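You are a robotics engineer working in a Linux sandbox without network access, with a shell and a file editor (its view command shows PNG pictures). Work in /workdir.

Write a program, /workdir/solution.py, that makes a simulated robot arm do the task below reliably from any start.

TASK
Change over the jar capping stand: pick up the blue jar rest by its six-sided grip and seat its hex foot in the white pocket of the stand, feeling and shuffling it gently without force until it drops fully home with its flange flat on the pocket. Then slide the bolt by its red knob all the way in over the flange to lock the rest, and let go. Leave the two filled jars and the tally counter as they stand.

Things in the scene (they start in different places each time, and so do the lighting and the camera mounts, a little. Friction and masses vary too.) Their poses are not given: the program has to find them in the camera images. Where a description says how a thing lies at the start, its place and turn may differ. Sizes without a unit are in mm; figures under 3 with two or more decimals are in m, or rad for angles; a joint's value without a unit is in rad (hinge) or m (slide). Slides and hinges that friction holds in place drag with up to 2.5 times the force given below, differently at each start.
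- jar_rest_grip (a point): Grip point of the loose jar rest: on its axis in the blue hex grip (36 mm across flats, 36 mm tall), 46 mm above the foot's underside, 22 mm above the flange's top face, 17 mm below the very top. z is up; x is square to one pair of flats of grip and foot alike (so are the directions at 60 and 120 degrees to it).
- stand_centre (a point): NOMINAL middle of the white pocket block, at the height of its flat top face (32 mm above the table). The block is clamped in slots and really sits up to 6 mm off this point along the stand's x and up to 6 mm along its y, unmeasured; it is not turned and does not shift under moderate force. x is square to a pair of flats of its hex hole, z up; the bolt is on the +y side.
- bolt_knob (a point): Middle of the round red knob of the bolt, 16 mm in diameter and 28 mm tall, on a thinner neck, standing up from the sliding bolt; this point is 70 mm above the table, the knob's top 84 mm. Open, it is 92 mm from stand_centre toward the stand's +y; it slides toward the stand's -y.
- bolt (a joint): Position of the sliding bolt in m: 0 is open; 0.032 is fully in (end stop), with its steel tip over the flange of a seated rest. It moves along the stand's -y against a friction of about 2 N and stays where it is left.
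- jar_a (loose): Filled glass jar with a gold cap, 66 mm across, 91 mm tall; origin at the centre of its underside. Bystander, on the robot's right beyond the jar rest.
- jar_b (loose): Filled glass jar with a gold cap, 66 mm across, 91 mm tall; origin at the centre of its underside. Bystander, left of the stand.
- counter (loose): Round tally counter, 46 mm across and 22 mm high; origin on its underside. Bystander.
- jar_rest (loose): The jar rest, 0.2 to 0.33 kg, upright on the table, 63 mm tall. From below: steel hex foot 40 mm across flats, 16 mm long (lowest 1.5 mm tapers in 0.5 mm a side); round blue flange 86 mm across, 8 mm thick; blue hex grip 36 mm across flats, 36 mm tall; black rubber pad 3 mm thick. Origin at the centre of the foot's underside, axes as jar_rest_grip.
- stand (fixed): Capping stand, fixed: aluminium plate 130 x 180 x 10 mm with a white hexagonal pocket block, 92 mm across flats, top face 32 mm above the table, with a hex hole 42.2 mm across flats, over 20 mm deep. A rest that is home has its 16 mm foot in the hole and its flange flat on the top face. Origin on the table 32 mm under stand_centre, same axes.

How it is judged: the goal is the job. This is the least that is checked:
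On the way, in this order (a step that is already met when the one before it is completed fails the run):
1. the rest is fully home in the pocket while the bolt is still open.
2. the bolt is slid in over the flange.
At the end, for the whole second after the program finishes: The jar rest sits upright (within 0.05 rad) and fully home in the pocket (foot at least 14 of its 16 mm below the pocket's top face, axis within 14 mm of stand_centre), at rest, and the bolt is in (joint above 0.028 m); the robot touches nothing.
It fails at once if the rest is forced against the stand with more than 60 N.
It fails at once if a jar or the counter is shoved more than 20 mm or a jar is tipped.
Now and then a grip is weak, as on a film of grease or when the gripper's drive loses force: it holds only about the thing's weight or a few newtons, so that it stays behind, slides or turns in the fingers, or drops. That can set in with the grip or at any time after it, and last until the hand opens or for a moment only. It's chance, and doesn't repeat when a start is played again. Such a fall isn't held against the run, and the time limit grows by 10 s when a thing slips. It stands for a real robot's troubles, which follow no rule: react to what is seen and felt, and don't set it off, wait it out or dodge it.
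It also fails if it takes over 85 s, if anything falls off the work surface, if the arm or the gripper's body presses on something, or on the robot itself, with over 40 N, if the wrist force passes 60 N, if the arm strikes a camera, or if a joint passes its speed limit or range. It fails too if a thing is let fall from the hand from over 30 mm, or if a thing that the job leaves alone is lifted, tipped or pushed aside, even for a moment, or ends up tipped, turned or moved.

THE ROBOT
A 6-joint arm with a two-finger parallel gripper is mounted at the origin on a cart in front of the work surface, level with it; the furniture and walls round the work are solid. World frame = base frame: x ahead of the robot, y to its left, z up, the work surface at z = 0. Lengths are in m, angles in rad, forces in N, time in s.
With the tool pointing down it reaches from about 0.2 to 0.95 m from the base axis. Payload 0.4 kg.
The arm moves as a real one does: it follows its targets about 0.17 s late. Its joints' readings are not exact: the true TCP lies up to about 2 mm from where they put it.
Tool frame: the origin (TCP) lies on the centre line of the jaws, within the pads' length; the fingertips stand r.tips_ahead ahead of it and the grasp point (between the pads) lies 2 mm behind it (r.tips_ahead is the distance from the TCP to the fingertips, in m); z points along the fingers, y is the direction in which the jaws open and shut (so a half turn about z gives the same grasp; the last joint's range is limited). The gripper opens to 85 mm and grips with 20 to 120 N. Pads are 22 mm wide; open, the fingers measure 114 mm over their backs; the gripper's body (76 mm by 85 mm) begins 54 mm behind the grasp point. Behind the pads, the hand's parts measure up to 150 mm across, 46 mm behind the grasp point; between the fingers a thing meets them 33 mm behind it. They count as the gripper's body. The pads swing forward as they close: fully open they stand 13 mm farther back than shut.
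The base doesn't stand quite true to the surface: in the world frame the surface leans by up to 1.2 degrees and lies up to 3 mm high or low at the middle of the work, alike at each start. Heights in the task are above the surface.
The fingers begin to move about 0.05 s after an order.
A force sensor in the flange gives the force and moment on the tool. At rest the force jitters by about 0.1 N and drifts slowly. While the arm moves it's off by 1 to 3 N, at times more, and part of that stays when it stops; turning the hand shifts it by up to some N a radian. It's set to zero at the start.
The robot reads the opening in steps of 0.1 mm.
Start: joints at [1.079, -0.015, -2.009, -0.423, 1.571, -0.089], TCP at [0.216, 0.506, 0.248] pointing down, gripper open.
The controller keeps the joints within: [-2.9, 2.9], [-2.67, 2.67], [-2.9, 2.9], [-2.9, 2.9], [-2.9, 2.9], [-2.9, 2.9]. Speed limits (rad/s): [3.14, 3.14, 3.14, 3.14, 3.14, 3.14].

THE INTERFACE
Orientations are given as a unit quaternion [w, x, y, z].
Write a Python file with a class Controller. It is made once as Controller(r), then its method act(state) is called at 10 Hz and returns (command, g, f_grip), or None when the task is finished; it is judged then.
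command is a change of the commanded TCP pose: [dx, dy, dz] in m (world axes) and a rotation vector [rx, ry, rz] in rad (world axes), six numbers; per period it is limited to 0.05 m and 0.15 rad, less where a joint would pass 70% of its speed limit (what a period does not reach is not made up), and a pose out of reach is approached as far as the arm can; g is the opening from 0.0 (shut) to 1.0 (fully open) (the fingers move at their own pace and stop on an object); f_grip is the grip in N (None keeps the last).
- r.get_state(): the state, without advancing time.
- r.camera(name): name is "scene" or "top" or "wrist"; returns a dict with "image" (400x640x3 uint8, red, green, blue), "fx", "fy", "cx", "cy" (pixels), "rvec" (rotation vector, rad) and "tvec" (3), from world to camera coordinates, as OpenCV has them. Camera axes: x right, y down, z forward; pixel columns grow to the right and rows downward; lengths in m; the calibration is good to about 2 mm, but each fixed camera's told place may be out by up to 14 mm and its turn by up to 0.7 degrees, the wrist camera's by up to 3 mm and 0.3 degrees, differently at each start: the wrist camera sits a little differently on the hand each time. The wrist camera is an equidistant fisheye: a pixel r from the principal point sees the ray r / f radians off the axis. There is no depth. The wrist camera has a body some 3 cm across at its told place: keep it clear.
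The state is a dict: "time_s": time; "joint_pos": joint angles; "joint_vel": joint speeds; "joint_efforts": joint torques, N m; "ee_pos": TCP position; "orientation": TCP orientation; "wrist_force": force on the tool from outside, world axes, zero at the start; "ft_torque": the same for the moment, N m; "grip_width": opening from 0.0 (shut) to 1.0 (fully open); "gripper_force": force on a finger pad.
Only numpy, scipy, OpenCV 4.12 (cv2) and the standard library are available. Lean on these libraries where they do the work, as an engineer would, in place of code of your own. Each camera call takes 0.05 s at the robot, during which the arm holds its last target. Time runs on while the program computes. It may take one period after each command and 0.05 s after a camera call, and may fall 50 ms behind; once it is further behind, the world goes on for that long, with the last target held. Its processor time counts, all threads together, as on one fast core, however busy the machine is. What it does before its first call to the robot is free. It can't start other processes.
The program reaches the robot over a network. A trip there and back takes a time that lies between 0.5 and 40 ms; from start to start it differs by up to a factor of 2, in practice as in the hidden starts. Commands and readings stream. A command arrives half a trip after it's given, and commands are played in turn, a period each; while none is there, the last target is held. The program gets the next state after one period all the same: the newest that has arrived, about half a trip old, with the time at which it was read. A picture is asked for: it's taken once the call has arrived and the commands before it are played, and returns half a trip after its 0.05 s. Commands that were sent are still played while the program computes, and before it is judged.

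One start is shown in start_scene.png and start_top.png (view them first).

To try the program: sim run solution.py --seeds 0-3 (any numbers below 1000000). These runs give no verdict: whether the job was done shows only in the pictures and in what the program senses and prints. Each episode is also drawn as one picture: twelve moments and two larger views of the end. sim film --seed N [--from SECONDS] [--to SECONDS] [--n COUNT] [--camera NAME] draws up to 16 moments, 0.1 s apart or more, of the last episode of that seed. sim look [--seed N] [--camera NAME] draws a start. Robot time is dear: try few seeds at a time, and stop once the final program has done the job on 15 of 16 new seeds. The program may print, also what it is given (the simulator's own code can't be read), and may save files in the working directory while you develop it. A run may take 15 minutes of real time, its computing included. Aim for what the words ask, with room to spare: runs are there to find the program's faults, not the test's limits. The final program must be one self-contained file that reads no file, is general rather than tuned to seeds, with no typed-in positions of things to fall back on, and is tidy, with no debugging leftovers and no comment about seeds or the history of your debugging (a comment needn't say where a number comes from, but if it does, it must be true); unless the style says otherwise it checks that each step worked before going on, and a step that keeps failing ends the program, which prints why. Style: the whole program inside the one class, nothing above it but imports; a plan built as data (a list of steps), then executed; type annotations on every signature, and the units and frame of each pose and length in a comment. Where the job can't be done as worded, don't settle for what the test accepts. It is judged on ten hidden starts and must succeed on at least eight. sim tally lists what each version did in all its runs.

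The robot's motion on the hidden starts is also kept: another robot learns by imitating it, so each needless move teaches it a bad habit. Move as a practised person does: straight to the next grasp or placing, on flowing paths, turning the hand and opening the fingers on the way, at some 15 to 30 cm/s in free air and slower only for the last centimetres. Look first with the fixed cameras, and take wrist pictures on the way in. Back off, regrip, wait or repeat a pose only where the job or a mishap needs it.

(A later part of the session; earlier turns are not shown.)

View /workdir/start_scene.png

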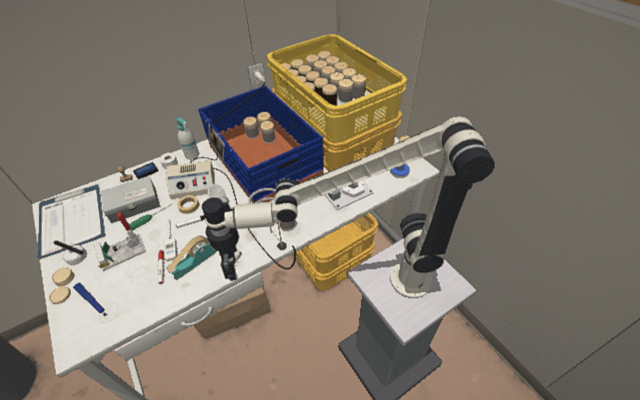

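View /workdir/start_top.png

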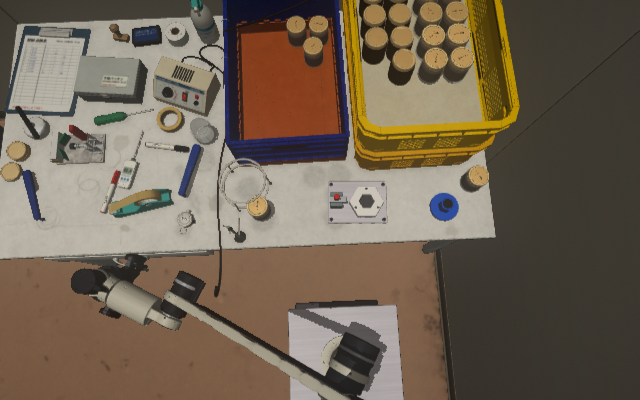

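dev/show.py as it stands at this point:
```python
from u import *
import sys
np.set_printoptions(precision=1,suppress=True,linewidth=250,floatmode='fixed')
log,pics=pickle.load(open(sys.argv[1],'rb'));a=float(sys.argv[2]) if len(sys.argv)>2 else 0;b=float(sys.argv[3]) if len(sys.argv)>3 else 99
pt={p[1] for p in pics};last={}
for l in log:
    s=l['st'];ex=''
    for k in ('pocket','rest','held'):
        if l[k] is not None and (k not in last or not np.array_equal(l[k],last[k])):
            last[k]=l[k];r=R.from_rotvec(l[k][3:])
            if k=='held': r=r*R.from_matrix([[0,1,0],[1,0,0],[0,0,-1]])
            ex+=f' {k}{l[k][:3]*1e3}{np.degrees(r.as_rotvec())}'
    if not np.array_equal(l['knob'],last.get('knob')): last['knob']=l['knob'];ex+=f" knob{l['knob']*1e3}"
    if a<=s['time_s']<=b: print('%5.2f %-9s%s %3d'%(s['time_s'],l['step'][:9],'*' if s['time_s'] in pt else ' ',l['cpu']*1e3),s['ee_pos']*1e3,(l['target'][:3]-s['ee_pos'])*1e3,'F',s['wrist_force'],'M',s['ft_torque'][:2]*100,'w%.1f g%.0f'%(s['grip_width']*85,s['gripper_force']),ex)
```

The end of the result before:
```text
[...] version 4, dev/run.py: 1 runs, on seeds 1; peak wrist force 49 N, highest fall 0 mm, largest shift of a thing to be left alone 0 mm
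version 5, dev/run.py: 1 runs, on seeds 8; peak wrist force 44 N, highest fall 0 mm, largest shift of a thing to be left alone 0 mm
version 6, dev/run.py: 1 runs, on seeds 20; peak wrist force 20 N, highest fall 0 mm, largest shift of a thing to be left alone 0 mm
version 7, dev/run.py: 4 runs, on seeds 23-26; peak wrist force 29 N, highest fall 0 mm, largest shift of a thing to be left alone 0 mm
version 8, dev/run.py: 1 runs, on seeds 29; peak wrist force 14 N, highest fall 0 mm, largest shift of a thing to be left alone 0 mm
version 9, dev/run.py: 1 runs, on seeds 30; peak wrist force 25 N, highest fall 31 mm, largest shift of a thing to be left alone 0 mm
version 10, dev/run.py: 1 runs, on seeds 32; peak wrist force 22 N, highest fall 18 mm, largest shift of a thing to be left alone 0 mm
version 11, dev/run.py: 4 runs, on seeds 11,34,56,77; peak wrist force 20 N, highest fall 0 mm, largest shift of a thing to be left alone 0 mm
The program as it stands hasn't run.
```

```bash
cd /workdir && sed -n 312,600p solution.py
```

```bash
cd /workdir && sed -n 600,850p solution.py
```

```bash
cd /workdir && python3 dev/show.py data/run_185223.pkl 0 12
```

```text
            raise self.Mishap("the rest is not to be seen between the jaws")
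        self.held, self.gripped, self.unseen = held, held, 0
        self.jaw_offset = self.held.place(self.GRASP_HEIGHT * self.UP)[1]

    def carry(self) -> Iterator[None]:
        """Lift the rest, take it low over the table and bring its foot just above the hole."""
        start, lifted_from = self.hand.chain(self.held), self.hand.position
        corners = self.carry_corners(start)

        def route() -> list[Controller.Waypoint]:
            feet = corners + [self.pocket.moved(0.012 * self.UP)]
            if self.rims:
                feet.append(self.pocket.moved(0.003 * self.UP))
            speeds = [0.11] + [self.CARRY] * len(corners) + [self.SLOW]
            return [self.Waypoint(self.holding(foot), speed) for foot, speed in zip(feet, speeds)]

        def watch() -> None:
            self.check_hold()
            moved = self.hand.position - lifted_from
            hole_shows = (self.hand.inverse().place(self.pocket.position)[0] > 0.052
                          and self.in_sight(self.pocket.position, 45, 250))
            due = self.next_look - 0.1 * hole_shows
            if self.state["time_s"] < due or np.linalg.norm(moved) < 0.008:
                return
            view = self.look()
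            self.track_held(view, 0.3)
            if hole_shows:
                self.measure_pocket(view, returning=True)
            # Over the stand or a jar, the pocket is the best place for a rest that is slipping.
            slip = np.linalg.norm(self.held.position - self.gripped.position)
            if slip > 0.006 and (np.linalg.norm(moved[:2]) < 0.03 or self.over_bare_table()):
                raise self.Mishap(f"the rest has slipped {1000 * slip:.0f} mm in the jaws")

        yield from self.travel(route, watch)
        if not self.rims:
            raise self.Mishap("the wrist camera has not made out the hole")

    def seat(self) -> Iterator[None]:
        """Feel the foot down into the hole, shuffling it where it catches, until the flange lands."""
        self.tare = np.mean(self.forces, axis=0)
        shift = np.zeros(3)  # of the foot from the hole's measured middle
        caught_at: float | None = None  # height of the TCP when the foot was held up
        angle = 0.0  # along the shuffling spiral
        for _ in range(150):
            self.check_hold()
            if self.state["time_s"] >= self.next_look + 0.2:
                self.track_held(self.look(), 0.0)
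            force, height = self.force(), self.hand.position[2]
            foot = self.hand.chain(self.held).position - self.pocket.position
            depth = -foot[2]
            asked = self.pocket.position[2] - self.target.chain(self.held).position[2]
            touching = force[2] > self.TOUCH
            if depth > self.FOOT_LENGTH - 0.005 and (touching or asked > self.FOOT_LENGTH + 0.008):
                return
            if caught_at is None and touching:
                caught_at, angle, asked = height, 0.0, depth + 0.0008
            elif caught_at is not None and height < caught_at - 0.0009:  # it has dropped in
                caught_at, shift, asked = None, foot * [1, 1, 0], max(asked, depth + 0.0005)

            if caught_at is None:
                clear = asked < -0.005 or (depth > 0.003 and asked < self.FOOT_LENGTH - 0.003)
                asked += self.PERIOD * (0.024 if clear else self.CREEP)
            else:
                onward = angle + min(0.8, 0.0011 / (self.SPIRAL * angle + 1e-9))
                if self.SPIRAL * onward > 0.006:
                    break
                shift += self.spiral(onward) - self.spiral(angle)
                angle = onward
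                asked += 2.5 * self.GIVE * (self.PRESS - force[2])
            shift += 2 * self.GIVE * self.firm(force * [1, 1, 0])
            self.nudge(self.holding(self.pocket.moved(shift - asked * self.UP)))
            yield
        raise self.Mishap("the foot does not find the hole")

    def release_rest(self) -> Iterator[None]:
        self.rest, self.sightings = self.hand.chain(self.held), 0
        self.hold(self.hand)
        yield from self.open_jaws(self.CLEAR_OPENING, self.GRIP_WIDTH + 0.006)
        self.measure_rest(self.look(), 0.08)
        if not self.seated:
            raise self.Mishap("the rest is not home in the pocket")

    def grip_knob(self) -> Iterator[None]:
        """Pass the open jaws over to the knob and close them on it, across the bolt."""
        self.measure_knob(self.last_view)
        lean = Rotation.from_rotvec([self.KNOB_LEAN, 0.0, 0.0])
        rotation = self.pocket.rotation * lean * self.HAND_ON_PART
        offset = rotation.apply([0.0, -self.jaw_offset, -0.006]) - 0.010 * self.UP
        start = self.target
        rise = (self.knob + offset - start.position)[2]

        def route() -> list[Controller.Waypoint]:
            grasp = self.Pose(self.knob + offset, rotation)
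            points = [self.Waypoint(grasp, 0.13)]
            if rise < -0.02:  # from above
                points.insert(0, self.Waypoint(grasp.moved(0.03 * self.UP), self.CARRY))
            elif rise > 0.005:  # from the rest: gain the height before the bolt's guides
                early = self.between(start, grasp, 0.4).moved(0.7 * rise * self.UP)
                points.insert(0, self.Waypoint(early, 0.15))
            return points

        def watch() -> None:
            near = np.linalg.norm(self.hand.position - self.knob - offset) < 0.05
            if near and self.opening > self.KNOB_OPENING:
                self.opening = self.KNOB_OPENING
                self.measure_knob(self.look())

        yield from self.travel(route, watch)
        yield from self.arrive()
        yield from self.close_jaws()
        if abs(self.width() - 2 * self.KNOB_RADIUS) > 0.004:
            raise self.Mishap(f"the jaws stopped at {1000 * self.width():.1f} mm, not on the knob")

    def slide_bolt(self) -> Iterator[None]:
        """Draw the knob along the stand's -y until the end stop is felt."""
        inward = -self.pocket.axis(1)
        end = self.target.position + (self.BOLT_TRAVEL - self.bolt_moved()) * inward
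        speed = 0.0
        while (left := (end - self.target.position) @ inward) > -0.02:  # the arm is springy
            if self.width() < 2 * self.KNOB_RADIUS - 0.005:
                raise self.Mishap("the knob slipped out of the jaws")
            force = self.force()
            drag = -force @ inward
            at_end = (end - self.hand.position) @ inward < 0.008
            stalled = np.linalg.norm(self.drift.position) / 0.01 < 0.012  # m/s
            if at_end and stalled and drag > self.END_STOP:
                return
            if drag > self.BUMP and not at_end:
                raise self.Mishap("the bolt is blocked")
            speed = min(speed + 0.025, np.clip(left / 0.2, 0.015, 0.06))
            aside = self.GIVE * self.firm(force + drag * inward)
            self.hold(self.target.moved(speed * self.PERIOD * inward + aside))
            yield
        raise self.Mishap("the bolt's end stop was not felt")

    def release_knob(self) -> Iterator[None]:
        self.hold(self.hand)
        yield from self.open_jaws(self.KNOB_OPENING, 0.026)
        self.measure_knob(self.look())
        if self.bolt_moved() < self.BOLT_TRAVEL - 0.007:  # it may have started a little way in
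            raise self.Mishap(f"the bolt has moved only {1000 * self.bolt_moved():.0f} mm")

    def withdraw(self) -> Iterator[None]:
        clear = self.target.moved(0.06 * self.UP)
        yield from self.travel(lambda: [self.Waypoint(clear, self.CARRY)])
        yield from self.arrive()

    # ------------------------------------------------------------------ recoveries

    def pause(self) -> Iterator[None]:
        yield

    def put_down(self) -> Iterator[None]:
        """Lower the rest, if still between the jaws, until it is borne; then look for it afresh."""
        foot = self.hand.chain(self.held).position
        from_pickup, from_pocket = (np.linalg.norm((foot - place.position)[:2])
                                    for place in (self.rest, self.pocket))
        if from_pickup > 0.03 and self.over_bare_table():
            spot = np.append(foot[:2], self.pocket.position[2] - self.POCKET_TOP)
        elif from_pocket < 0.04:
            spot = np.append(foot[:2], self.pocket.position[2])
        else:
            spot = self.rest.position
        self.hold(self.hand)
        for _ in range(100):
            if not self.holds_rest() or self.force()[2] > self.PRESS:
                break
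            if self.state["time_s"] >= self.next_look:
                self.track_held(self.look(), 0.0)
            foot = self.hand.chain(self.held).position
            if foot[2] < spot[2] + 0.002:
                break
            way = spot - self.target.chain(self.held).position
            distance = np.linalg.norm(way[:2])
            across = way * [1, 1, 0] * min(0.4, self.PERIOD * 0.12 / (distance + 1e-9))
            speed = self.CREEP if self.unseen else np.clip(-way[2] / 0.35, self.CREEP, 0.07)
            self.hold(self.target.moved(across - self.PERIOD * speed * (distance < 0.03) * self.UP))
            yield
        self.hold(self.hand)
        self.rest = self.Pose(np.append(foot[:2], min(foot[2], spot[2])), self.rest.rotation)
        yield from self.find_rest()

    def find_rest(self) -> Iterator[None]:
        """Let go and measure the rest anew: from here if the jaws still straddle it, else from above."""
        self.sightings = 0
        yield from self.open_jaws(self.CLEAR_OPENING, self.CLEAR_OPENING - 0.006)
        for _ in range(2):
            self.measure_rest(self.look(), 0.09)
            yield
        if self.seated or self.lined_up():
            return
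        level = max(self.pocket.position[2] + 0.125, self.target.position[2])
        risen = self.target.moved(-self.target.axis(2) * (level - self.target.position[2]))
        rotation = self.pocket.rotation * self.HAND_ON_PART
        for search in (0.12, 0.22):
            above = self.Pose(np.append(self.rest.position[:2], level), rotation)
            points = [self.Waypoint(risen, self.CARRY), self.Waypoint(above, self.CARRY)]
            yield from self.travel(lambda: points)
            for _ in range(4):
                self.measure_rest(self.look(), search, leaning=True)
                if self.sightings >= 2:
                    return
                yield
            top = self.make_view(self.robot.camera("top"), False)
            self.rest = self.spot_rest(top, self.SEARCH_MIDDLE, self.SEARCH_HALF) or self.rest
            level += 0.05
            risen = self.target.moved(0.05 * self.UP)
        raise self.Mishap("the rest is not to be seen standing anywhere")

    def find_knob(self) -> Iterator[None]:
        """Let go and take a fresh picture of the knob, from higher up if it is hidden here."""
        self.hold(self.hand)
        yield from self.open_jaws(self.KNOB_OPENING, self.KNOB_OPENING - 0.006)
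        try:
            self.measure_knob(self.look())
        except self.Mishap:
            above = self.Pose(self.pocket.place(np.array([0.0, 0.03, 0.11])),
                              self.pocket.rotation * self.HAND_ON_PART)
            risen = self.target.moved((above.position - self.target.position) * self.UP)
            points = [self.Waypoint(risen, self.CARRY), self.Waypoint(above, self.CARRY)]
            yield from self.travel(lambda: points)
            self.measure_knob(self.look())

    # ------------------------------------------------------------------ moving and feeling

    def read(self, state: dict[str, Any]) -> None:
        hand = self.Pose(np.array(state["ee_pos"]),
                         Rotation.from_quat(np.roll(state["orientation"], -1)))
        if self.state:
            share = 0.01 / max(state["time_s"] - self.state["time_s"], 0.01)
            self.drift = hand.inverse().chain(self.between(hand, self.hand, share))
        else:
            self.sent = hand
            self.hold(hand)
        self.state, self.hand = state, hand
        self.forces.append(np.array(state["wrist_force"]))

    def force(self) -> np.ndarray:
        return self.forces[-1] - self.tare

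    def width(self) -> float:
        return self.state["grip_width"] * self.FULL_OPENING

    def hold(self, pose: Pose) -> None:
        """Command a TCP pose directly, without smoothing."""
        self.target = pose
        self.trail.extend([pose] * self.SMOOTHING)

    def nudge(self, pose: Pose) -> None:
        """Command a nearby TCP pose, or as much of the way there as suits one period."""
        needs = max(np.linalg.norm(pose.position - self.target.position) / self.SLOW,
                    (pose.rotation * self.target.rotation.inv()).magnitude() / self.TURN_RATE * 3)
        self.hold(self.between(self.target, pose, self.PERIOD / max(needs, self.PERIOD)))

    @classmethod
    def between(cls, start: Pose, end: Pose, share: float) -> Pose:
        turn = (end.rotation * start.rotation.inv()).as_rotvec()
        return cls.Pose(start.position + share * (end.position - start.position),
                        Rotation.from_rotvec(share * turn) * start.rotation)

    def travel(self, route: Callable[[], list[Waypoint]],
               watch: Callable[[], None] = lambda: None) -> Iterator[None]:
        """Follow waypoints, which may change on the way, with rounded corners and soft ends."""
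        leg, parked = 0, 0
        while parked < self.SMOOTHING:
            if np.linalg.norm(self.force()) > self.BUMP:
                self.hold(self.hand.moved(self.GIVE * self.force()))
                for _ in range(4):
                    yield
                raise self.Mishap("the hand ran into something")
            watch()
            points, lead, spare = route(), self.trail[-1], self.PERIOD
            while True:
                goal, speed = points[leg]
                needs = max(np.linalg.norm(goal.position - lead.position) / speed,
                            (goal.rotation * lead.rotation.inv()).magnitude() / self.TURN_RATE)
                if needs > spare:
                    lead, parked = self.between(lead, goal, spare / needs), 0
                    break
                lead, spare = goal, spare - needs
                if leg == len(points) - 1:
                    parked += 1
                    break
                leg += 1
            self.trail.append(lead)
            self.target = self.Pose(np.mean([pose.position for pose in self.trail], axis=0),
                                    Rotation.concatenate([p.rotation for p in self.trail]).mean())
            yield
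```

```text

    def arrive(self) -> Iterator[None]:
        """Let the lagging arm come almost to a stop at its target."""
        for _ in range(10):
            before = self.hand.position
            yield
            if (np.linalg.norm(self.hand.position - before) < 0.002
                    and np.linalg.norm(self.hand.position - self.target.position) < 0.006):
                return
        raise self.Mishap("the arm does not reach its target")

    def close_jaws(self) -> Iterator[None]:
        """Close until the fingers stand still."""
        self.tare = np.mean(self.forces, axis=0)
        self.opening = 0.0
        for period in range(20):
            before = self.width()
            yield
            if period == 0 and not self.anchored:
                # Commands are relative and the first reading was off the arm's own target.
                # Here it stands still and touches nothing, so the two agree.
                self.sent, self.anchored = self.hand, True
                self.hold(self.hand)
            if period == 0:  # the pads creep forward as they take up load
                self.hold(self.target.moved(-0.001 * self.target.axis(2)))
            if period >= 2 and before - self.width() < 0.0003:
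                return

    def open_jaws(self, opening: float, free: float) -> Iterator[None]:
        """Open to `opening` (m), going on as soon as the fingers are `free` (m) apart."""
        self.opening = opening
        for _ in range(20):
            yield
            if self.width() > free:
                return
        raise self.Mishap("the jaws do not open")

    def holds_rest(self) -> bool:
        return self.width() > self.GRIP_WIDTH - 0.004

    def check_hold(self) -> None:
        if not self.holds_rest():
            raise self.Mishap("the rest slipped out of the jaws")
        if self.unseen >= 2:
            raise self.Mishap("the rest is no longer to be seen between the jaws")

    @staticmethod
    def firm(force: np.ndarray) -> np.ndarray:
        """The part of a force (N) that is beyond the sensor's unsteadiness."""
        return force * max(0.0, 1 - 1.5 / (np.linalg.norm(force) + 1e-9))

    @classmethod
    def spiral(cls, angle: float) -> np.ndarray:
        """Level offset (m) along the shuffling spiral; wider along y, where the arm is springier."""
        return cls.SPIRAL * angle * np.array([np.cos(angle), 1.7 * np.sin(angle), 0.0])

    # ------------------------------------------------------------------ choosing poses

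    def lined_up(self) -> bool:
        """Whether the open jaws can go straight to the grasp on a well-measured rest."""
        off = self.grasp.inverse().chain(self.target)
        return (self.sightings >= 2 and abs(off.position[0]) < 0.03 and abs(off.position[1]) < 0.006
                and off.position[2] > -0.06 and off.rotation.magnitude() < 0.15)

    def over_bare_table(self) -> bool:
        """Whether the held rest could be set straight down, clear of the stand and the jars."""
        foot = self.hand.chain(self.held).position
        jars = np.linalg.norm((self.jars - foot)[:, :2], axis=1).min(initial=1.0)
        return (np.linalg.norm((foot - self.pocket.position)[:2]) > 0.125
                and jars > self.JAR_RADIUS + self.FLANGE_RADIUS + 0.02)

    def carry_corners(self, start: Pose) -> list[Pose]:
        """Poses of the rest on its way: just lifted, then high enough and turned as the pocket is."""
        way = np.linspace(start.position, self.pocket.position, 40)[:, :2]
        to_go = np.linalg.norm(way - way[-1], axis=1)
        gaps = np.linalg.norm(way[:, None] - self.jars[:, :2], axis=-1).min(axis=1, initial=1.0)
        gaps -= self.JAR_RADIUS + self.FLANGE_RADIUS
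        # The turn ends early, so that the hole is measured with the hand turned as it will be there.
        turned = max(10, np.argmax(to_go < 0.11))
        if gaps.min() < 0.010:
            lifted = level = self.pocket.position[2] - self.POCKET_TOP + self.JAR_TOP + 0.020
            turned = max(turned, np.flatnonzero(gaps < 0.030)[-1])
        else:
            droop = self.FLANGE_RADIUS * np.linalg.norm(start.axis(2)[:2])
            level = max(self.pocket.position[2], start.position[2]) + 0.013 + droop
            lifted = level - np.clip(0.35 * (to_go[0] - 0.12), 0.0, 0.018)
        return [start.moved((lifted - start.position[2]) * self.UP),
                self.Pose(np.append(way[turned], level), self.pocket.rotation)]

    def holding(self, rest: Pose) -> Pose:
        """The TCP pose that puts the held rest at the given pose."""
        return rest.chain(self.held.inverse())

    def choose_grasp(self) -> Pose:
        """Of the six grasps on the rest's flats, the handiest that clears the jars and crates."""
        middle = self.rest.place(self.GRASP_HEIGHT * self.UP)
        # The hand leans with a tilted rest, but only a little toward the crates behind the work.
        righted = Rotation.from_rotvec([0.0, min(0.1 - self.rest.axis(2)[0], 0.0), 0.0])
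        rotations = [righted * self.rest.rotation * self.turn(k * np.pi / 3) * self.HAND_ON_PART
                     for k in range(6)]
        at_pocket = self.pocket.rotation * self.HAND_ON_PART
        camera_limit = max(middle[0], self.pocket.position[0]) + 0.035  # world x, short of the crates
        joints = self.state["joint_pos"]
        swing = np.arctan2(*middle[1::-1]) - np.arctan2(*self.hand.position[1::-1])

        def cost(rotation: Rotation) -> float:
            last_joint = joints[5] + swing - (rotation * self.hand.rotation.inv()).as_rotvec()[2]
            jars = rotation.inv().apply(self.jars - middle)[:, :2]
            knuckles = np.array([0.020, 0.062])  # half their extent along tool x and y, m
            gaps = np.linalg.norm(np.maximum(np.abs(jars) - knuckles, 0), axis=1) - self.JAR_RADIUS
            camera = middle + rotation.apply(self.mount.position)
            return ((rotation * at_pocket.inv()).magnitude()
                    + 0.2 * (rotation * self.grasp.rotation.inv()).magnitude()
                    + 80 * max(camera[0] - camera_limit, 0)
                    + 150 * np.sum(np.maximum(0.015 - gaps, 0))
                    + 100 * (abs(last_joint) > self.LAST_JOINT_LIMIT))

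        rotation = min(rotations, key=cost)
        return self.Pose(middle - rotation.apply([0.0, self.jaw_offset, 0.0]), rotation)

    # ------------------------------------------------------------------ wrist measurements

    def look(self) -> View:
        """Take a wrist picture."""
        view = self.make_view(self.robot.camera("wrist"), True)
        tool = view.camera.chain(self.mount.inverse())
        self.last_view = view._replace(earlier=tool.chain(self.drift).chain(self.mount))
        self.next_look = self.state["time_s"] + 0.3
        return self.last_view

    def in_sight(self, point: np.ndarray, top: float, bottom: float) -> bool:
        """Whether the wrist camera now sees a world point (m) between two rows of its picture."""
        column, row = self.last_view.seen_from(self.hand.chain(self.mount)).project(point)
        return top < row < bottom and abs(column - self.last_view.centre[0]) < 200

    def measure_pocket(self, view: View, returning: bool) -> None:
        """Add a picture of the hole: all give its height, and the newest its place."""
        rim = self.trace_hole(view, self.pocket, 0.008 if self.rims else 0.035)
        if rim is None:
            return
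        self.rims.append(rim)
        before = self.pocket
        level = (0.1, 0.1, 0, 0, 0, 0)
        pocket = before if len(self.rims) > 1 else self.align(before, [rim], level, 50.0)[0]
        pocket, sharp = self.align(pocket, self.rims[-6:], (0.01, 0.01, 0.004, 0, 0, 0.1), 0.8,
                                   both_ways=returning and len(self.rims) > 1)
        self.pocket = self.align(pocket, sharp[-1:], level, 0.8)[0]
        if len(self.rims) == 1:  # the top camera is out by much the same for every part
            error = (self.pocket.position - before.position) * [1, 1, 0]
            self.jars = self.jars + error
            if not self.sightings:
                self.rest, self.grasp = self.rest.moved(error), self.grasp.moved(error)

    def measure_rest(self, view: View, half: float, leaning: bool = False) -> None:
        """Update the standing rest's pose and grasp, searching within `half` (m) of the last.

        With `leaning`, it may have come to lie against something, and tilted guesses are tried too.
        """
        spot = self.spot_rest(view, self.rest.position, (half, half))
        guesses = [self.rest] if self.sightings else []
        if spot is not None:
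            guesses.append(spot)
            for axis in self.spokes(np.arange(6 * leaning) * np.pi / 3)[0]:
                tilt = Rotation.from_rotvec(0.35 * axis)
                flange = self.FLANGE_TOP * self.UP
                guesses.append(self.Pose(spot.place(flange) - tilt.apply(flange), tilt))
        rest = self.fit_first(view, guesses)
        if rest is None:
            return
        if not self.sightings or np.linalg.norm(rest.position - self.rest.position) > 0.006:
            self.sightings, self.votes = 0, np.zeros(60)
        self.sightings += 1
        tilt = np.arccos(rest.axis(2)[2])
        lean = Rotation.align_vectors([rest.axis(2)], [self.UP])[0]
        self.votes += self.flat_votes(view, self.Pose(rest.position, lean))
        turn = self.turn(self.voted_yaw(self.votes))
        self.rest = self.Pose(rest.position, lean * turn if tilt > 0.06 else turn)
        self.grasp = self.choose_grasp()
        off = rest.position - self.pocket.position + self.FOOT_LENGTH * self.UP
        self.seated = bool(np.linalg.norm(off[:2]) < 0.006 and off[2] < 0.005 and tilt < 0.05)

    def see_held(self, view: View, guess: Pose) -> Pose | None:
        """The rest's pose in the tool frame; between the pads it can tilt only about tool y."""
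        left_behind = self.mount.chain(view.camera.inverse()).chain(self.rest)
        slid = guess.moved(np.array([0.0, 0.0, 0.018]))
        view = view.seen_from(self.mount)
        held = self.fit_first(view, [guess, left_behind, slid])
        if held is None:
            return None
        axis = held.axis(2)
        tilt = np.arctan2(-axis[0], -axis[2])
        swing = Rotation.from_rotvec([0.0, tilt if abs(tilt) > 0.035 else 0.0, 0.0])
        rotation = swing * self.HAND_ON_PART.inv()
        flange = self.FLANGE_TOP * self.UP
        held = self.Pose(held.place(flange) - rotation.apply(flange), rotation)
        # A hexagon that sits askew holds the jaws wider apart, which bounds its turn.
        bound = max(self.width() - self.GRIP_WIDTH + 0.001, 0.0) / (0.5 * self.GRIP_WIDTH)
        yaw = np.clip(self.voted_yaw(self.flat_votes(view, held)), -bound, bound)
        return self.Pose(held.position, rotation * self.turn(yaw))

    def track_held(self, view: View, weight: float) -> None:
        """Average a new picture of the held rest in, or follow it outright if it has slipped."""
        held = self.see_held(view, self.held)
        self.unseen = self.unseen + 1 if held is None else 0
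        if held is None:
            self.next_look = 0.0
            return
        slipped = np.linalg.norm(held.position - self.held.position) > 0.0018
        self.held = self.between(self.held, held, 1.0 if slipped else weight)

    def measure_knob(self, view: View) -> None:
        expected = self.pocket.place(np.array([0.0, self.KNOB_OPEN - self.BOLT_TRAVEL / 2,
                                               self.KNOB_TOP - self.POCKET_TOP]))
        knob = self.fit_knob(view, expected)
        if knob is None:
            raise self.Mishap("the wrist camera does not show the knob")
        self.knob = knob
        if self.knob_start is None:
            self.knob_start = knob

    def bolt_moved(self) -> float:
        """How far the knob has been seen to move inward, m."""
        return float((self.knob_start - self.knob) @ self.pocket.axis(1))

    # ------------------------------------------------------------------ picture helpers

    @classmethod
    def make_view(cls, shot: dict[str, Any], fisheye: bool) -> View:
        world = cls.Pose(np.ravel(shot["tvec"]), Rotation.from_rotvec(np.ravel(shot["rvec"])))
        camera = world.inverse()
        return cls.View(shot["image"].astype(np.float32), camera, camera,
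                        np.array([shot["fx"], shot["fy"]]), np.array([shot["cx"], shot["cy"]]),
                        fisheye)

    @staticmethod
    def is_blue(colours: np.ndarray) -> np.ndarray:
        red, green, blue = np.moveaxis(colours, -1, 0)
        return (blue > 1.3 * red + 8) & (blue > 1.15 * green)

    @staticmethod
    def is_red(colours: np.ndarray) -> np.ndarray:
        red, green, blue = np.moveaxis(colours, -1, 0)
        return red > 1.6 * np.maximum(green, blue) + 10

    @staticmethod
    def ring_mean(field: np.ndarray, inner: float, outer: float, cell: float) -> np.ndarray:
        """Mean of a plan's field over a ring round each cell; radii and cell size in m."""
        reach = int(outer / cell)
        radius = np.hypot(*np.mgrid[-reach:reach + 1, -reach:reach + 1]) * cell
        kernel = ((radius >= inner) & (radius <= outer)).astype(np.float32)
        return cv2.filter2D(field.astype(np.float32), -1, kernel / kernel.sum())
```

```text
 0.00 survey   * 188 [213.7 504.5 245.7] [0.0 0.0 0.0] F [0.0 0.0 0.0] M [-0.0 -0.0] w85.0 g0  pocket[453.0 -54.0  32.0][ 0.0  0.0 10.6] rest[ 495.0 -186.0    0.0][0.0 0.0 0.0] knob[0.0 0.0 0.0]
 0.15 reach res*  23 [213.7 504.5 245.7] [ 2.9 -6.7 -0.4] F [-0.1  0.1 -0.1] M [0.4 0.0] w85.0 g0 
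 0.30 reach res    1 [213.6 504.6 246.2] [  8.7 -20.0  -1.5] F [-0.3  0.4 -0.5] M [ 0.9 -0.2] w85.0 g0 
 0.40 reach res    1 [215.8 501.3 247.5] [ 15.0 -36.7  -3.9] F [ 0.9  1.4 -0.6] M [ 4.1 -1.2] w85.0 g0 
 0.50 reach res    0 [220.6 491.6 247.4] [ 21.6 -53.7  -5.2] F [-0.5  1.7 -0.4] M [4.4 1.4] w85.0 g0 
 0.60 reach res    0 [227.9 475.6 246.8] [ 25.7 -64.2  -5.9] F [-1.5  0.8  0.4] M [5.1 4.6] w85.0 g0 
 0.70 reach res    1 [237.8 453.7 245.9] [ 27.2 -69.0  -6.4] F [ 0.5 -0.1 -1.0] M [2.5 0.9] w85.0 g0 
 0.80 reach res    0 [249.1 429.1 245.1] [ 27.3 -71.0  -7.0] F [-1.2  1.8 -0.1] M [2.7 0.2] w85.0 g0 
 0.90 reach res    0 [260.6 403.0 244.0] [ 27.2 -71.6  -7.2] F [-0.3 -0.3 -0.7] M [1.4 0.6] w85.0 g0 
 1.00 reach res    1 [272.1 376.5 242.6] [ 27.1 -71.7  -7.2] F [-0.6  0.5 -1.9] M [ 0.2 -0.7] w85.0 g0 
 1.10 reach res    0 [283.6 350.0 241.3] [ 27.1 -71.7  -7.2] F [-0.1 -0.8  1.4] M [1.3 1.2] w85.0 g0 
 1.20 reach res    2 [295.0 323.4 239.8] [ 27.0 -71.8  -7.1] F [-0.5  1.0 -0.9] M [2.4 1.1] w85.0 g0 
 1.30 reach res    1 [306.5 296.8 238.5] [ 27.0 -71.8  -7.1] F [-0.1  2.7  1.0] M [3.2 0.2] w85.0 g0 
 1.40 reach res    1 [317.9 270.2 237.1] [ 27.0 -71.9  -7.1] F [ 0.7  2.1 -0.4] M [3.0 0.8] w85.0 g0 
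 1.50 reach res    1 [329.4 243.7 235.6] [ 26.9 -72.0  -7.0] F [ 1.8  0.2 -0.1] M [ 1.7 -0.0] w85.0 g0 
 1.60 reach res    0 [340.8 217.0 234.2] [ 26.9 -71.9  -7.0] F [ 1.4  1.6 -0.9] M [ 3.9 -2.1] w85.0 g0 
 1.70 reach res    0 [352.3 190.2 232.8] [ 26.8 -71.8  -7.0] F [ 0.1  2.3 -1.3] M [ 3.8 -1.4] w85.0 g0 
 1.80 reach res    1 [363.5 163.2 231.2] [ 27.0 -71.4  -6.7] F [ 0.8  2.4 -0.1] M [4.6 0.4] w85.0 g0 
 1.90 reach res    0 [374.6 136.3 230.3] [ 27.3 -71.1  -7.1] F [-1.0  2.2  0.2] M [ 3.3 -2.1] w85.0 g0 
 2.00 reach res    1 [385.0 109.5 227.7] [ 28.4 -70.9  -5.9] F [0.3 1.0 1.7] M [ 4.3 -1.0] w85.0 g0 
 2.10 reach res    0 [395.2  82.7 224.7] [ 29.6 -70.8  -4.4] F [-0.0  2.3 -0.1] M [ 3.3 -1.4] w85.0 g0 
 2.20 reach res    1 [406.4  56.1 223.4] [ 29.7 -70.7  -4.5] F [ 0.2  3.0 -1.6] M [ 5.7 -1.6] w85.0 g0 
 2.30 reach res    1 [417.7  29.3 222.2] [ 28.4 -68.4  -7.6] F [ 1.2  1.1 -0.3] M [ 3.8 -1.3] w85.0 g0 
 2.40 reach res*  98 [428.9   2.6 220.8] [ 25.4 -63.9 -13.9] F [-0.1  0.6 -0.1] M [ 5.4 -2.1] w85.0 g0  pocket[442.7 -39.7  28.4][0.0 0.0 8.5] rest[ 484.7 -171.7    0.0][0.0 0.0 0.0]
 2.56 reach res    0 [442.2 -30.9 216.5] [ 18.7 -50.2 -20.6] F [ 1.3  1.1 -0.9] M [ 5.4 -2.2] w85.0 g0 
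 2.66 reach res    2 [449.4 -48.7 211.5] [ 16.4 -50.1 -29.9] F [1.5 1.9 0.4] M [ 6.2 -1.3] w85.0 g0 
 2.76 reach res*  85 [456.3 -67.2 203.0] [ 14.0 -49.1 -35.9] F [2.5 2.6 0.8] M [ 5.6 -2.8] w85.0 g0  pocket[442.9 -37.6  33.1][0.0 0.0 8.3]
 2.91 reach res    0 [462.9 -91.8 187.2] [ 11.9 -42.0 -34.7] F [-0.5  2.0 -0.3] M [ 5.0 -2.7] w85.0 g0 
 3.01 reach res    1 [ 467.8 -104.3  176.2] [ 11.2 -45.5 -37.1] F [-0.3  3.2 -2.1] M [ 4.2 -3.7] w85.0 g0 
 3.11 reach res*  76 [ 471.8 -121.2  163.1] [ 10.2 -40.3 -33.6] F [ 2.3  3.1 -1.9] M [ 5.5 -4.7] w85.0 g0  pocket[443.3 -37.5  33.2][0.0 0.0 8.4]
 3.26 reach res    1 [ 476.3 -143.0  145.8] [  7.7 -25.8 -22.4] F [ 0.8  2.0 -0.7] M [ 5.3 -3.8] w85.0 g0 
 3.36 reach res    1 [ 479.1 -153.3  137.3] [  5.6 -18.4 -16.3] F [ 0.3  1.5 -0.9] M [ 4.9 -1.2] w85.0 g0 
 3.46 R:reach r    0 [ 481.6 -162.4  130.4] [ 3.1 -9.3 -9.4] F [ 1.2  1.9 -0.1] M [ 3.1 -2.6] w85.0 g0 
 3.56 R:reach r*  97 [ 483.9 -167.5  126.3] [ 0.8 -4.2 -5.3] F [ 0.4  1.3 -0.9] M [ 1.5 -4.4] w79.4 g0  rest[ 486.7 -170.9    3.0][  0.0   0.0 -21.0]
 3.71 R:reach r*  77 [ 485.7 -169.9  124.2] [-1.0 -1.8 -3.2] F [ 0.7  2.1 -0.5] M [ 4.8 -2.7] w58.8 g0  rest[ 486.7 -170.8    3.2][  0.0   0.0 -21.0]
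 3.86 R:reach r    1 [ 486.3 -170.2  123.8] [-1.7 -1.5  1.7] F [0.8 2.4 0.1] M [ 5.8 -1.9] w55.9 g0 
 3.96 R:reach r    0 [ 486.6 -170.2  123.9] [-1.9 -1.5 10.6] F [ 0.6  2.3 -0.1] M [ 5.4 -0.8] w55.9 g0 
 4.06 R:reach r    0 [ 486.4 -170.1  125.4] [-1.2 -1.3 18.4] F [ 0.3  1.5 -0.5] M [ 4.9 -0.4] w55.9 g0 
 4.16 R:reach r    0 [ 486.5 -170.1  131.6] [-0.8 -1.1 21.5] F [-0.5  1.7 -1.4] M [ 4.2 -1.3] w55.9 g0 
 4.26 R:reach r    0 [ 487.0 -170.3  140.5] [-0.8 -0.7 17.4] F [ 0.9  2.0 -0.3] M [ 3.6 -3.6] w55.9 g0 
 4.36 R:reach r    0 [ 487.5 -170.6  149.7] [-0.8 -0.2  8.5] F [ 0.1  2.5 -0.7] M [ 4.9 -1.3] w55.9 g0 
 4.46 reach res*  76 [ 488.1 -170.6  156.5] [-1.3 -0.1 -0.4] F [ 1.4  0.5 -0.6] M [ 2.8 -6.2] w55.9 g0  rest[ 486.6 -170.4    3.5][  0.0   0.0 -22.0]
 4.62 reach res    0 [ 488.4 -170.0  159.9] [-1.7 -0.7 -7.9] F [ 0.8  1.8 -0.5] M [ 5.0 -2.9] w55.9 g0 
 4.72 reach res    1 [ 488.5 -169.7  159.9] [ -1.8  -0.9 -14.1] F [ 1.3  1.6 -1.1] M [ 5.2 -4.1] w55.9 g0 
 4.82 reach res*  68 [ 489.8 -170.1  159.3] [ -3.1  -0.5 -21.7] F [1.5 1.6 0.0] M [ 4.2 -3.3] w55.9 g0  rest[ 486.8 -170.6    3.5][  0.0   0.0 -22.0]
 4.97 reach res    1 [ 490.5 -170.3  154.0] [ -3.8  -0.3 -25.6] F [0.3 0.6 1.3] M [2.7 0.6] w55.9 g0 
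 5.07 reach res    0 [ 490.7 -170.3  148.2] [ -4.0  -0.2 -29.8] F [2.0 0.9 0.2] M [2.3 0.6] w55.9 g0 
 5.17 reach res*  75 [ 490.8 -170.3  140.2] [ -3.9  -0.3 -32.8] F [ 0.4 -0.4 -0.1] M [-0.2 -0.1] w55.9 g0  rest[ 487.7 -170.9    3.8][  0.0   0.0 -22.0]
 5.32 reach res    0 [ 490.8 -170.3  127.9] [ -3.7  -0.4 -32.5] F [-0.2  1.4  0.0] M [0.6 0.3] w55.9 g0 
 5.42 reach res    0 [ 491.2 -170.5  119.5] [ -3.9  -0.3 -35.3] F [ 1.4  1.1 -0.5] M [ 0.4 -0.0] w55.9 g0 
 5.52 reach res*  85 [ 491.2 -170.5  108.6] [ -3.7  -0.3 -34.6] F [-0.8  0.6  0.3] M [0.6 2.4] w55.9 g0  rest[ 488.1 -171.3    3.6][  0.0   0.0 -21.0]
 5.67 reach res    0 [ 491.1 -170.4   93.6] [ -3.3  -0.6 -28.9] F [-1.4 -0.5 -1.5] M [0.8 0.5] w55.9 g0 
 5.77 reach res    0 [ 490.8 -170.2   84.2] [ -2.9  -0.9 -26.3] F [-0.2 -0.2 -0.2] M [-0.2  1.5] w55.9 g0 
 5.87 reach res    0 [ 490.3 -169.9   74.3] [ -2.3  -1.3 -21.2] F [-1.0  1.5 -0.2] M [0.5 3.4] w55.9 g0 
 5.97 reach res    0 [ 490.0 -169.8   65.9] [ -2.0  -1.5 -15.5] F [-0.2  0.1 -0.3] M [0.3 0.3] w55.9 g0 
 6.07 reach res    1 [ 489.9 -169.7   59.6] [ -1.9  -1.6 -10.0] F [0.2 0.6 0.2] M [-0.0 -0.4] w55.9 g0 
 6.17 reach res    0 [ 490.0 -169.7   55.6] [-1.9 -1.6 -5.9] F [ 0.1  0.7 -0.4] M [0.1 0.1] w55.9 g0 
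 6.27 reach res    0 [ 490.0 -169.8   53.5] [-1.9 -1.5 -3.9] F [-0.0  0.9 -0.9] M [1.0 0.1] w55.9 g0 
 6.37 grip rest    0 [ 490.1 -169.8   52.8] [-2.0 -1.5 -3.1] F [-0.1  0.5 -0.3] M [0.2 0.3] w55.9 g0 
 6.47 grip rest    0 [ 490.1 -169.8   52.6] [-0.0 -0.0  1.0] F [-0.1  0.4 -0.5] M [0.1 0.1] w50.1 g0 
 6.57 grip rest    1 [ 490.2 -169.8   52.5] [-0.1 -0.1  1.0] F [0.7 0.4 7.3] M [ -5.5 -15.2] w35.4 g14 
 6.67 carry    *  57 [ 490.2 -169.8   52.6] [-0.1  0.0  3.7] F [0.1 0.7 0.5] M [ 7.1 13.0] w35.4 g25  held[-2.8  0.8 49.2][-0.0 -0.0 -0.0]
 6.83 carry        2 [ 490.0 -169.7   52.6] [ 0.2 -0.1  9.2] F [1.4 0.3 0.9] M [ -4.7 -12.4] w35.4 g25 
 6.92 carry        2 [ 488.9 -169.2   53.1] [ 1.3 -0.6 17.0] F [ 0.4  0.6 -3.0] M [3.4 1.2] w35.4 g24 
 7.03 carry        0 [ 488.4 -169.0   56.9] [ 1.1  1.1 22.2] F [-0.0  0.6 -3.0] M [ 0.6 -1.4] w35.4 g24 
 7.12 carry    * 140 [ 487.5 -168.6   63.0] [ 0.3  4.9 22.8] F [ 0.3  1.6 -2.6] M [ 2.2 -0.1] w35.4 g24  pocket[443.9 -37.7  32.2][0.0 0.0 8.6] held[-2.8  0.8 49.2][-0.0 -0.0 -0.0]
 7.28 carry        0 [ 488.2 -167.9   74.8] [-2.7 10.5 15.5] F [-0.2 -0.3 -3.3] M [-0.8 -2.7] w35.4 g24 
 7.38 carry    *  93 [ 488.1 -165.6   81.5] [-5.9 16.7 11.1] F [-0.2  1.1 -2.5] M [-2.9  1.1] w35.4 g24  pocket[444.0 -37.7  32.7][0.0 0.0 8.6] held[-2.8  0.8 49.2][-0.0 -0.0 -0.0]
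 7.53 carry        0 [ 487.7 -160.1   90.1] [-9.4 22.0  4.0] F [-0.6  0.1 -2.1] M [-5.9  0.2] w35.4 g24 
 7.62 carry    * 135 [ 485.3 -153.8   92.6] [-11.6  28.4   2.3] F [ 2.1  0.1 -2.8] M [-2.2 -1.3] w35.4 g24  pocket[443.7 -37.6  32.8][0.0 0.0 8.6] held[-2.8  0.8 49.2][-0.0 -0.0 -0.0]
 7.78 carry        0 [ 481.2 -141.4   95.0] [-12.7  30.9   0.3] F [-0.4  0.5 -2.1] M [ 4.3 -1.8] w35.4 g24 
 7.88 carry    * 131 [ 477.6 -132.4   96.0] [-14.9  38.8  -1.0] F [ 0.7  1.7 -1.0] M [-3.2 -2.9] w35.4 g24  pocket[443.5 -37.6  32.3][0.0 0.0 8.5] held[-2.8  0.8 49.2][-0.0 -0.0 -0.0]
 8.03 carry        0 [ 471.5 -114.0   96.0] [-14.7  37.4  -1.4] F [ 1.4  2.1 -1.0] M [ 3.2 -3.1] w35.4 g24 
 8.12 carry    * 162 [ 465.7 -102.7   95.2] [-14.8  42.8  -1.1] F [ 0.7 -0.3 -1.4] M [-18.5   6.7] w35.4 g24  pocket[443.2 -38.0  32.4][0.0 0.0 8.5] held[-2.8  0.8 49.2][-0.0 -0.0 -0.0]
 8.28 carry        0 [458.9 -79.0  94.5] [-12.5  31.5  -1.7] F [ 0.6  1.4 -1.0] M [ 1.4 -2.5] w35.4 g24 
 8.38 carry        0 [453.8 -69.6  94.2] [-10.4  30.3  -3.6] F [-0.5 -0.1 -1.5] M [-23.0   6.8] w35.4 g25 
 8.48 carry    *  61 [449.6 -55.1  93.1] [-7.6 19.8 -4.9] F [ 0.8  2.0 -2.0] M [4.1 0.5] w35.4 g24  held[-2.8  0.8 49.2][0.0 0.0 0.3]
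 8.63 carry        1 [444.8 -41.6  90.7] [-2.8  6.3 -4.7] F [ 1.3  1.6 -1.8] M [ 7.2 -0.3] w35.4 g25 
 8.73 carry        0 [443.1 -37.6  89.3] [-1.2  2.2 -4.4] F [ 0.6  2.4 -2.8] M [10.1 -0.1] w35.4 g25 
 8.83 carry    *  67 [442.7 -36.0  88.3] [-0.8  0.7 -3.7] F [ 0.8  2.0 -1.5] M [ 6.9 -0.1] w35.4 g25  held[-2.8  0.8 49.2][0.0 0.0 0.2]
 8.98 seat         0 [442.1 -35.6  86.1] [-0.2  0.3 -2.3] F [ 1.9  1.4 -1.9] M [ 4.7 -0.9] w35.4 g25 
 9.08 seat         0 [442.0 -36.1  85.2] [-0.0  0.8 -2.4] F [ 1.4  1.3 -2.5] M [ 5.0 -3.4] w35.4 g25 
 9.18 seat         0 [441.8 -37.2  84.2] [ 0.2  1.9 -2.3] F [ 1.4  1.3 -1.8] M [ 4.0 -3.8] w35.4 g24 
 9.28 seat         0 [441.8 -37.6  83.5] [ 0.1  2.3 -2.5] F [0.7 1.2 0.6] M [-4.5 13.0] w35.4 g25 
 9.38 seat     *  66 [442.6 -37.2  83.3] [-0.5  2.2 -0.7] F [-0.3  1.3  4.4] M [-18.1  35.0] w35.4 g25 
 9.53 seat         0 [443.2 -36.9  83.2] [-1.3  2.3 -0.3] F [-1.3  0.3  7.5] M [-30.7  40.2] w35.4 g26 
 9.63 seat         0 [443.2 -36.8  83.2] [-1.9  2.1 -0.1] F [-1.3 -0.3  6.5] M [-45.3  29.1] w35.4 g26 
 9.73 seat         0 [443.2 -36.4  83.2] [-2.2  0.9 -0.1] F [ 1.4 -0.4  4.7] M [-39.9 -23.5] w35.4 g25 
 9.83 seat         0 [442.6 -35.5  82.9] [-1.4 -1.3 -0.0] F [ 3.4  0.8 -0.9] M [ -2.9 -17.8] w35.4 g25 
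 9.93 seat     *  65 [440.7 -34.5  81.3] [-0.1  0.2 -1.4] F [ 2.1  1.0 -1.6] M [ -0.5 -35.8] w35.4 g24 
10.08 seat         0 [440.7 -34.5  81.4] [-0.1  0.2 -2.4] F [ 2.7  1.7 -1.4] M [  4.7 -43.7] w35.4 g25 
10.18 seat         1 [440.6 -34.5  81.2] [-0.0  0.2 -3.1] F [ 1.9  1.5 -1.3] M [  7.7 -29.5] w35.4 g25 
10.28 seat         0 [440.6 -34.4  80.3] [ 0.0  0.1 -3.0] F [ 2.6  2.2 -2.0] M [  6.8 -34.0] w35.4 g25 
10.38 seat         0 [440.6 -34.4  79.1] [ 0.0  0.1 -2.8] F [ 2.2  1.7 -1.7] M [  7.2 -35.5] w35.4 g25 
10.48 seat     *  56 [440.6 -34.4  78.0] [ 0.0  0.1 -4.1] F [ 3.0  2.2 -1.7] M [  9.5 -39.5] w35.4 g25 
10.64 seat         0 [440.6 -34.4  76.4] [ 0.0  0.1 -4.9] F [ 2.8  1.8 -1.8] M [  8.2 -38.5] w35.4 g25 
10.74 seat         0 [440.6 -34.4  74.8] [ 0.0  0.1 -5.7] F [ 2.5  1.5 -1.9] M [  6.8 -40.1] w35.4 g25 
10.84 seat         0 [440.6 -34.5  72.7] [-0.0  0.2 -6.0] F [ 2.8  2.0 -1.2] M [  5.6 -42.6] w35.4 g25 
10.94 seat         0 [440.6 -34.5  70.4] [ 0.0  0.2 -4.5] F [ 2.7  1.2 -0.6] M [  3.9 -45.8] w35.4 g25 
11.04 seat     *  58 [440.6 -34.6  68.1] [ 0.0  0.3 -3.2] F [2.7 1.8 0.3] M [  5.8 -43.4] w35.4 g25 
11.19 release r    0 [441.7 -34.6  67.7] [0.0 0.0 0.0] F [-3.6  2.5 14.4] M [ 34.1 144.1] w35.4 g27  rest[443.2 -37.3  18.5][-0.1 -0.2  8.9]
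11.29 release r    0 [441.0 -34.5  66.4] [ 0.7 -0.1  1.3] F [ 0.3  2.2 -0.3] M [6.8 1.7] w41.3 g0 
11.39 grip knob*  97 [440.6 -34.8  66.0] [0.6 3.8 3.1] F [-0.2  1.7 -0.2] M [4.1 0.1] w55.2 g0  rest[443.2 -37.2  17.9][0.0 0.0 9.0] knob[429.0  54.3  84.4]
11.54 grip knob    0 [440.4 -35.1  65.9] [-0.3 10.9  5.9] F [ 0.4  1.8 -1.0] M [ 1.6 -1.3] w55.9 g0 
11.64 grip knob    0 [439.9 -32.6  66.6] [-1.3 18.6  8.6] F [0.3 1.2 0.0] M [ 1.5 -0.3] w55.9 g0 
11.74 grip knob    0 [439.1 -27.2  68.7] [-2.6 26.8  9.8] F [ 0.5  1.5 -0.2] M [-0.0 -0.9] w55.9 g0 
11.84 grip knob    0 [437.8 -18.8  71.6] [-3.3 31.5  8.8] F [ 1.0  0.8 -1.4] M [-2.8 -4.6] w55.9 g0 
11.94 grip knob    0 [436.4  -7.6  74.9] [-3.8 33.3  5.9] F [-0.1  0.1 -1.1] M [-1.7 -5.6] w55.9 g0
```

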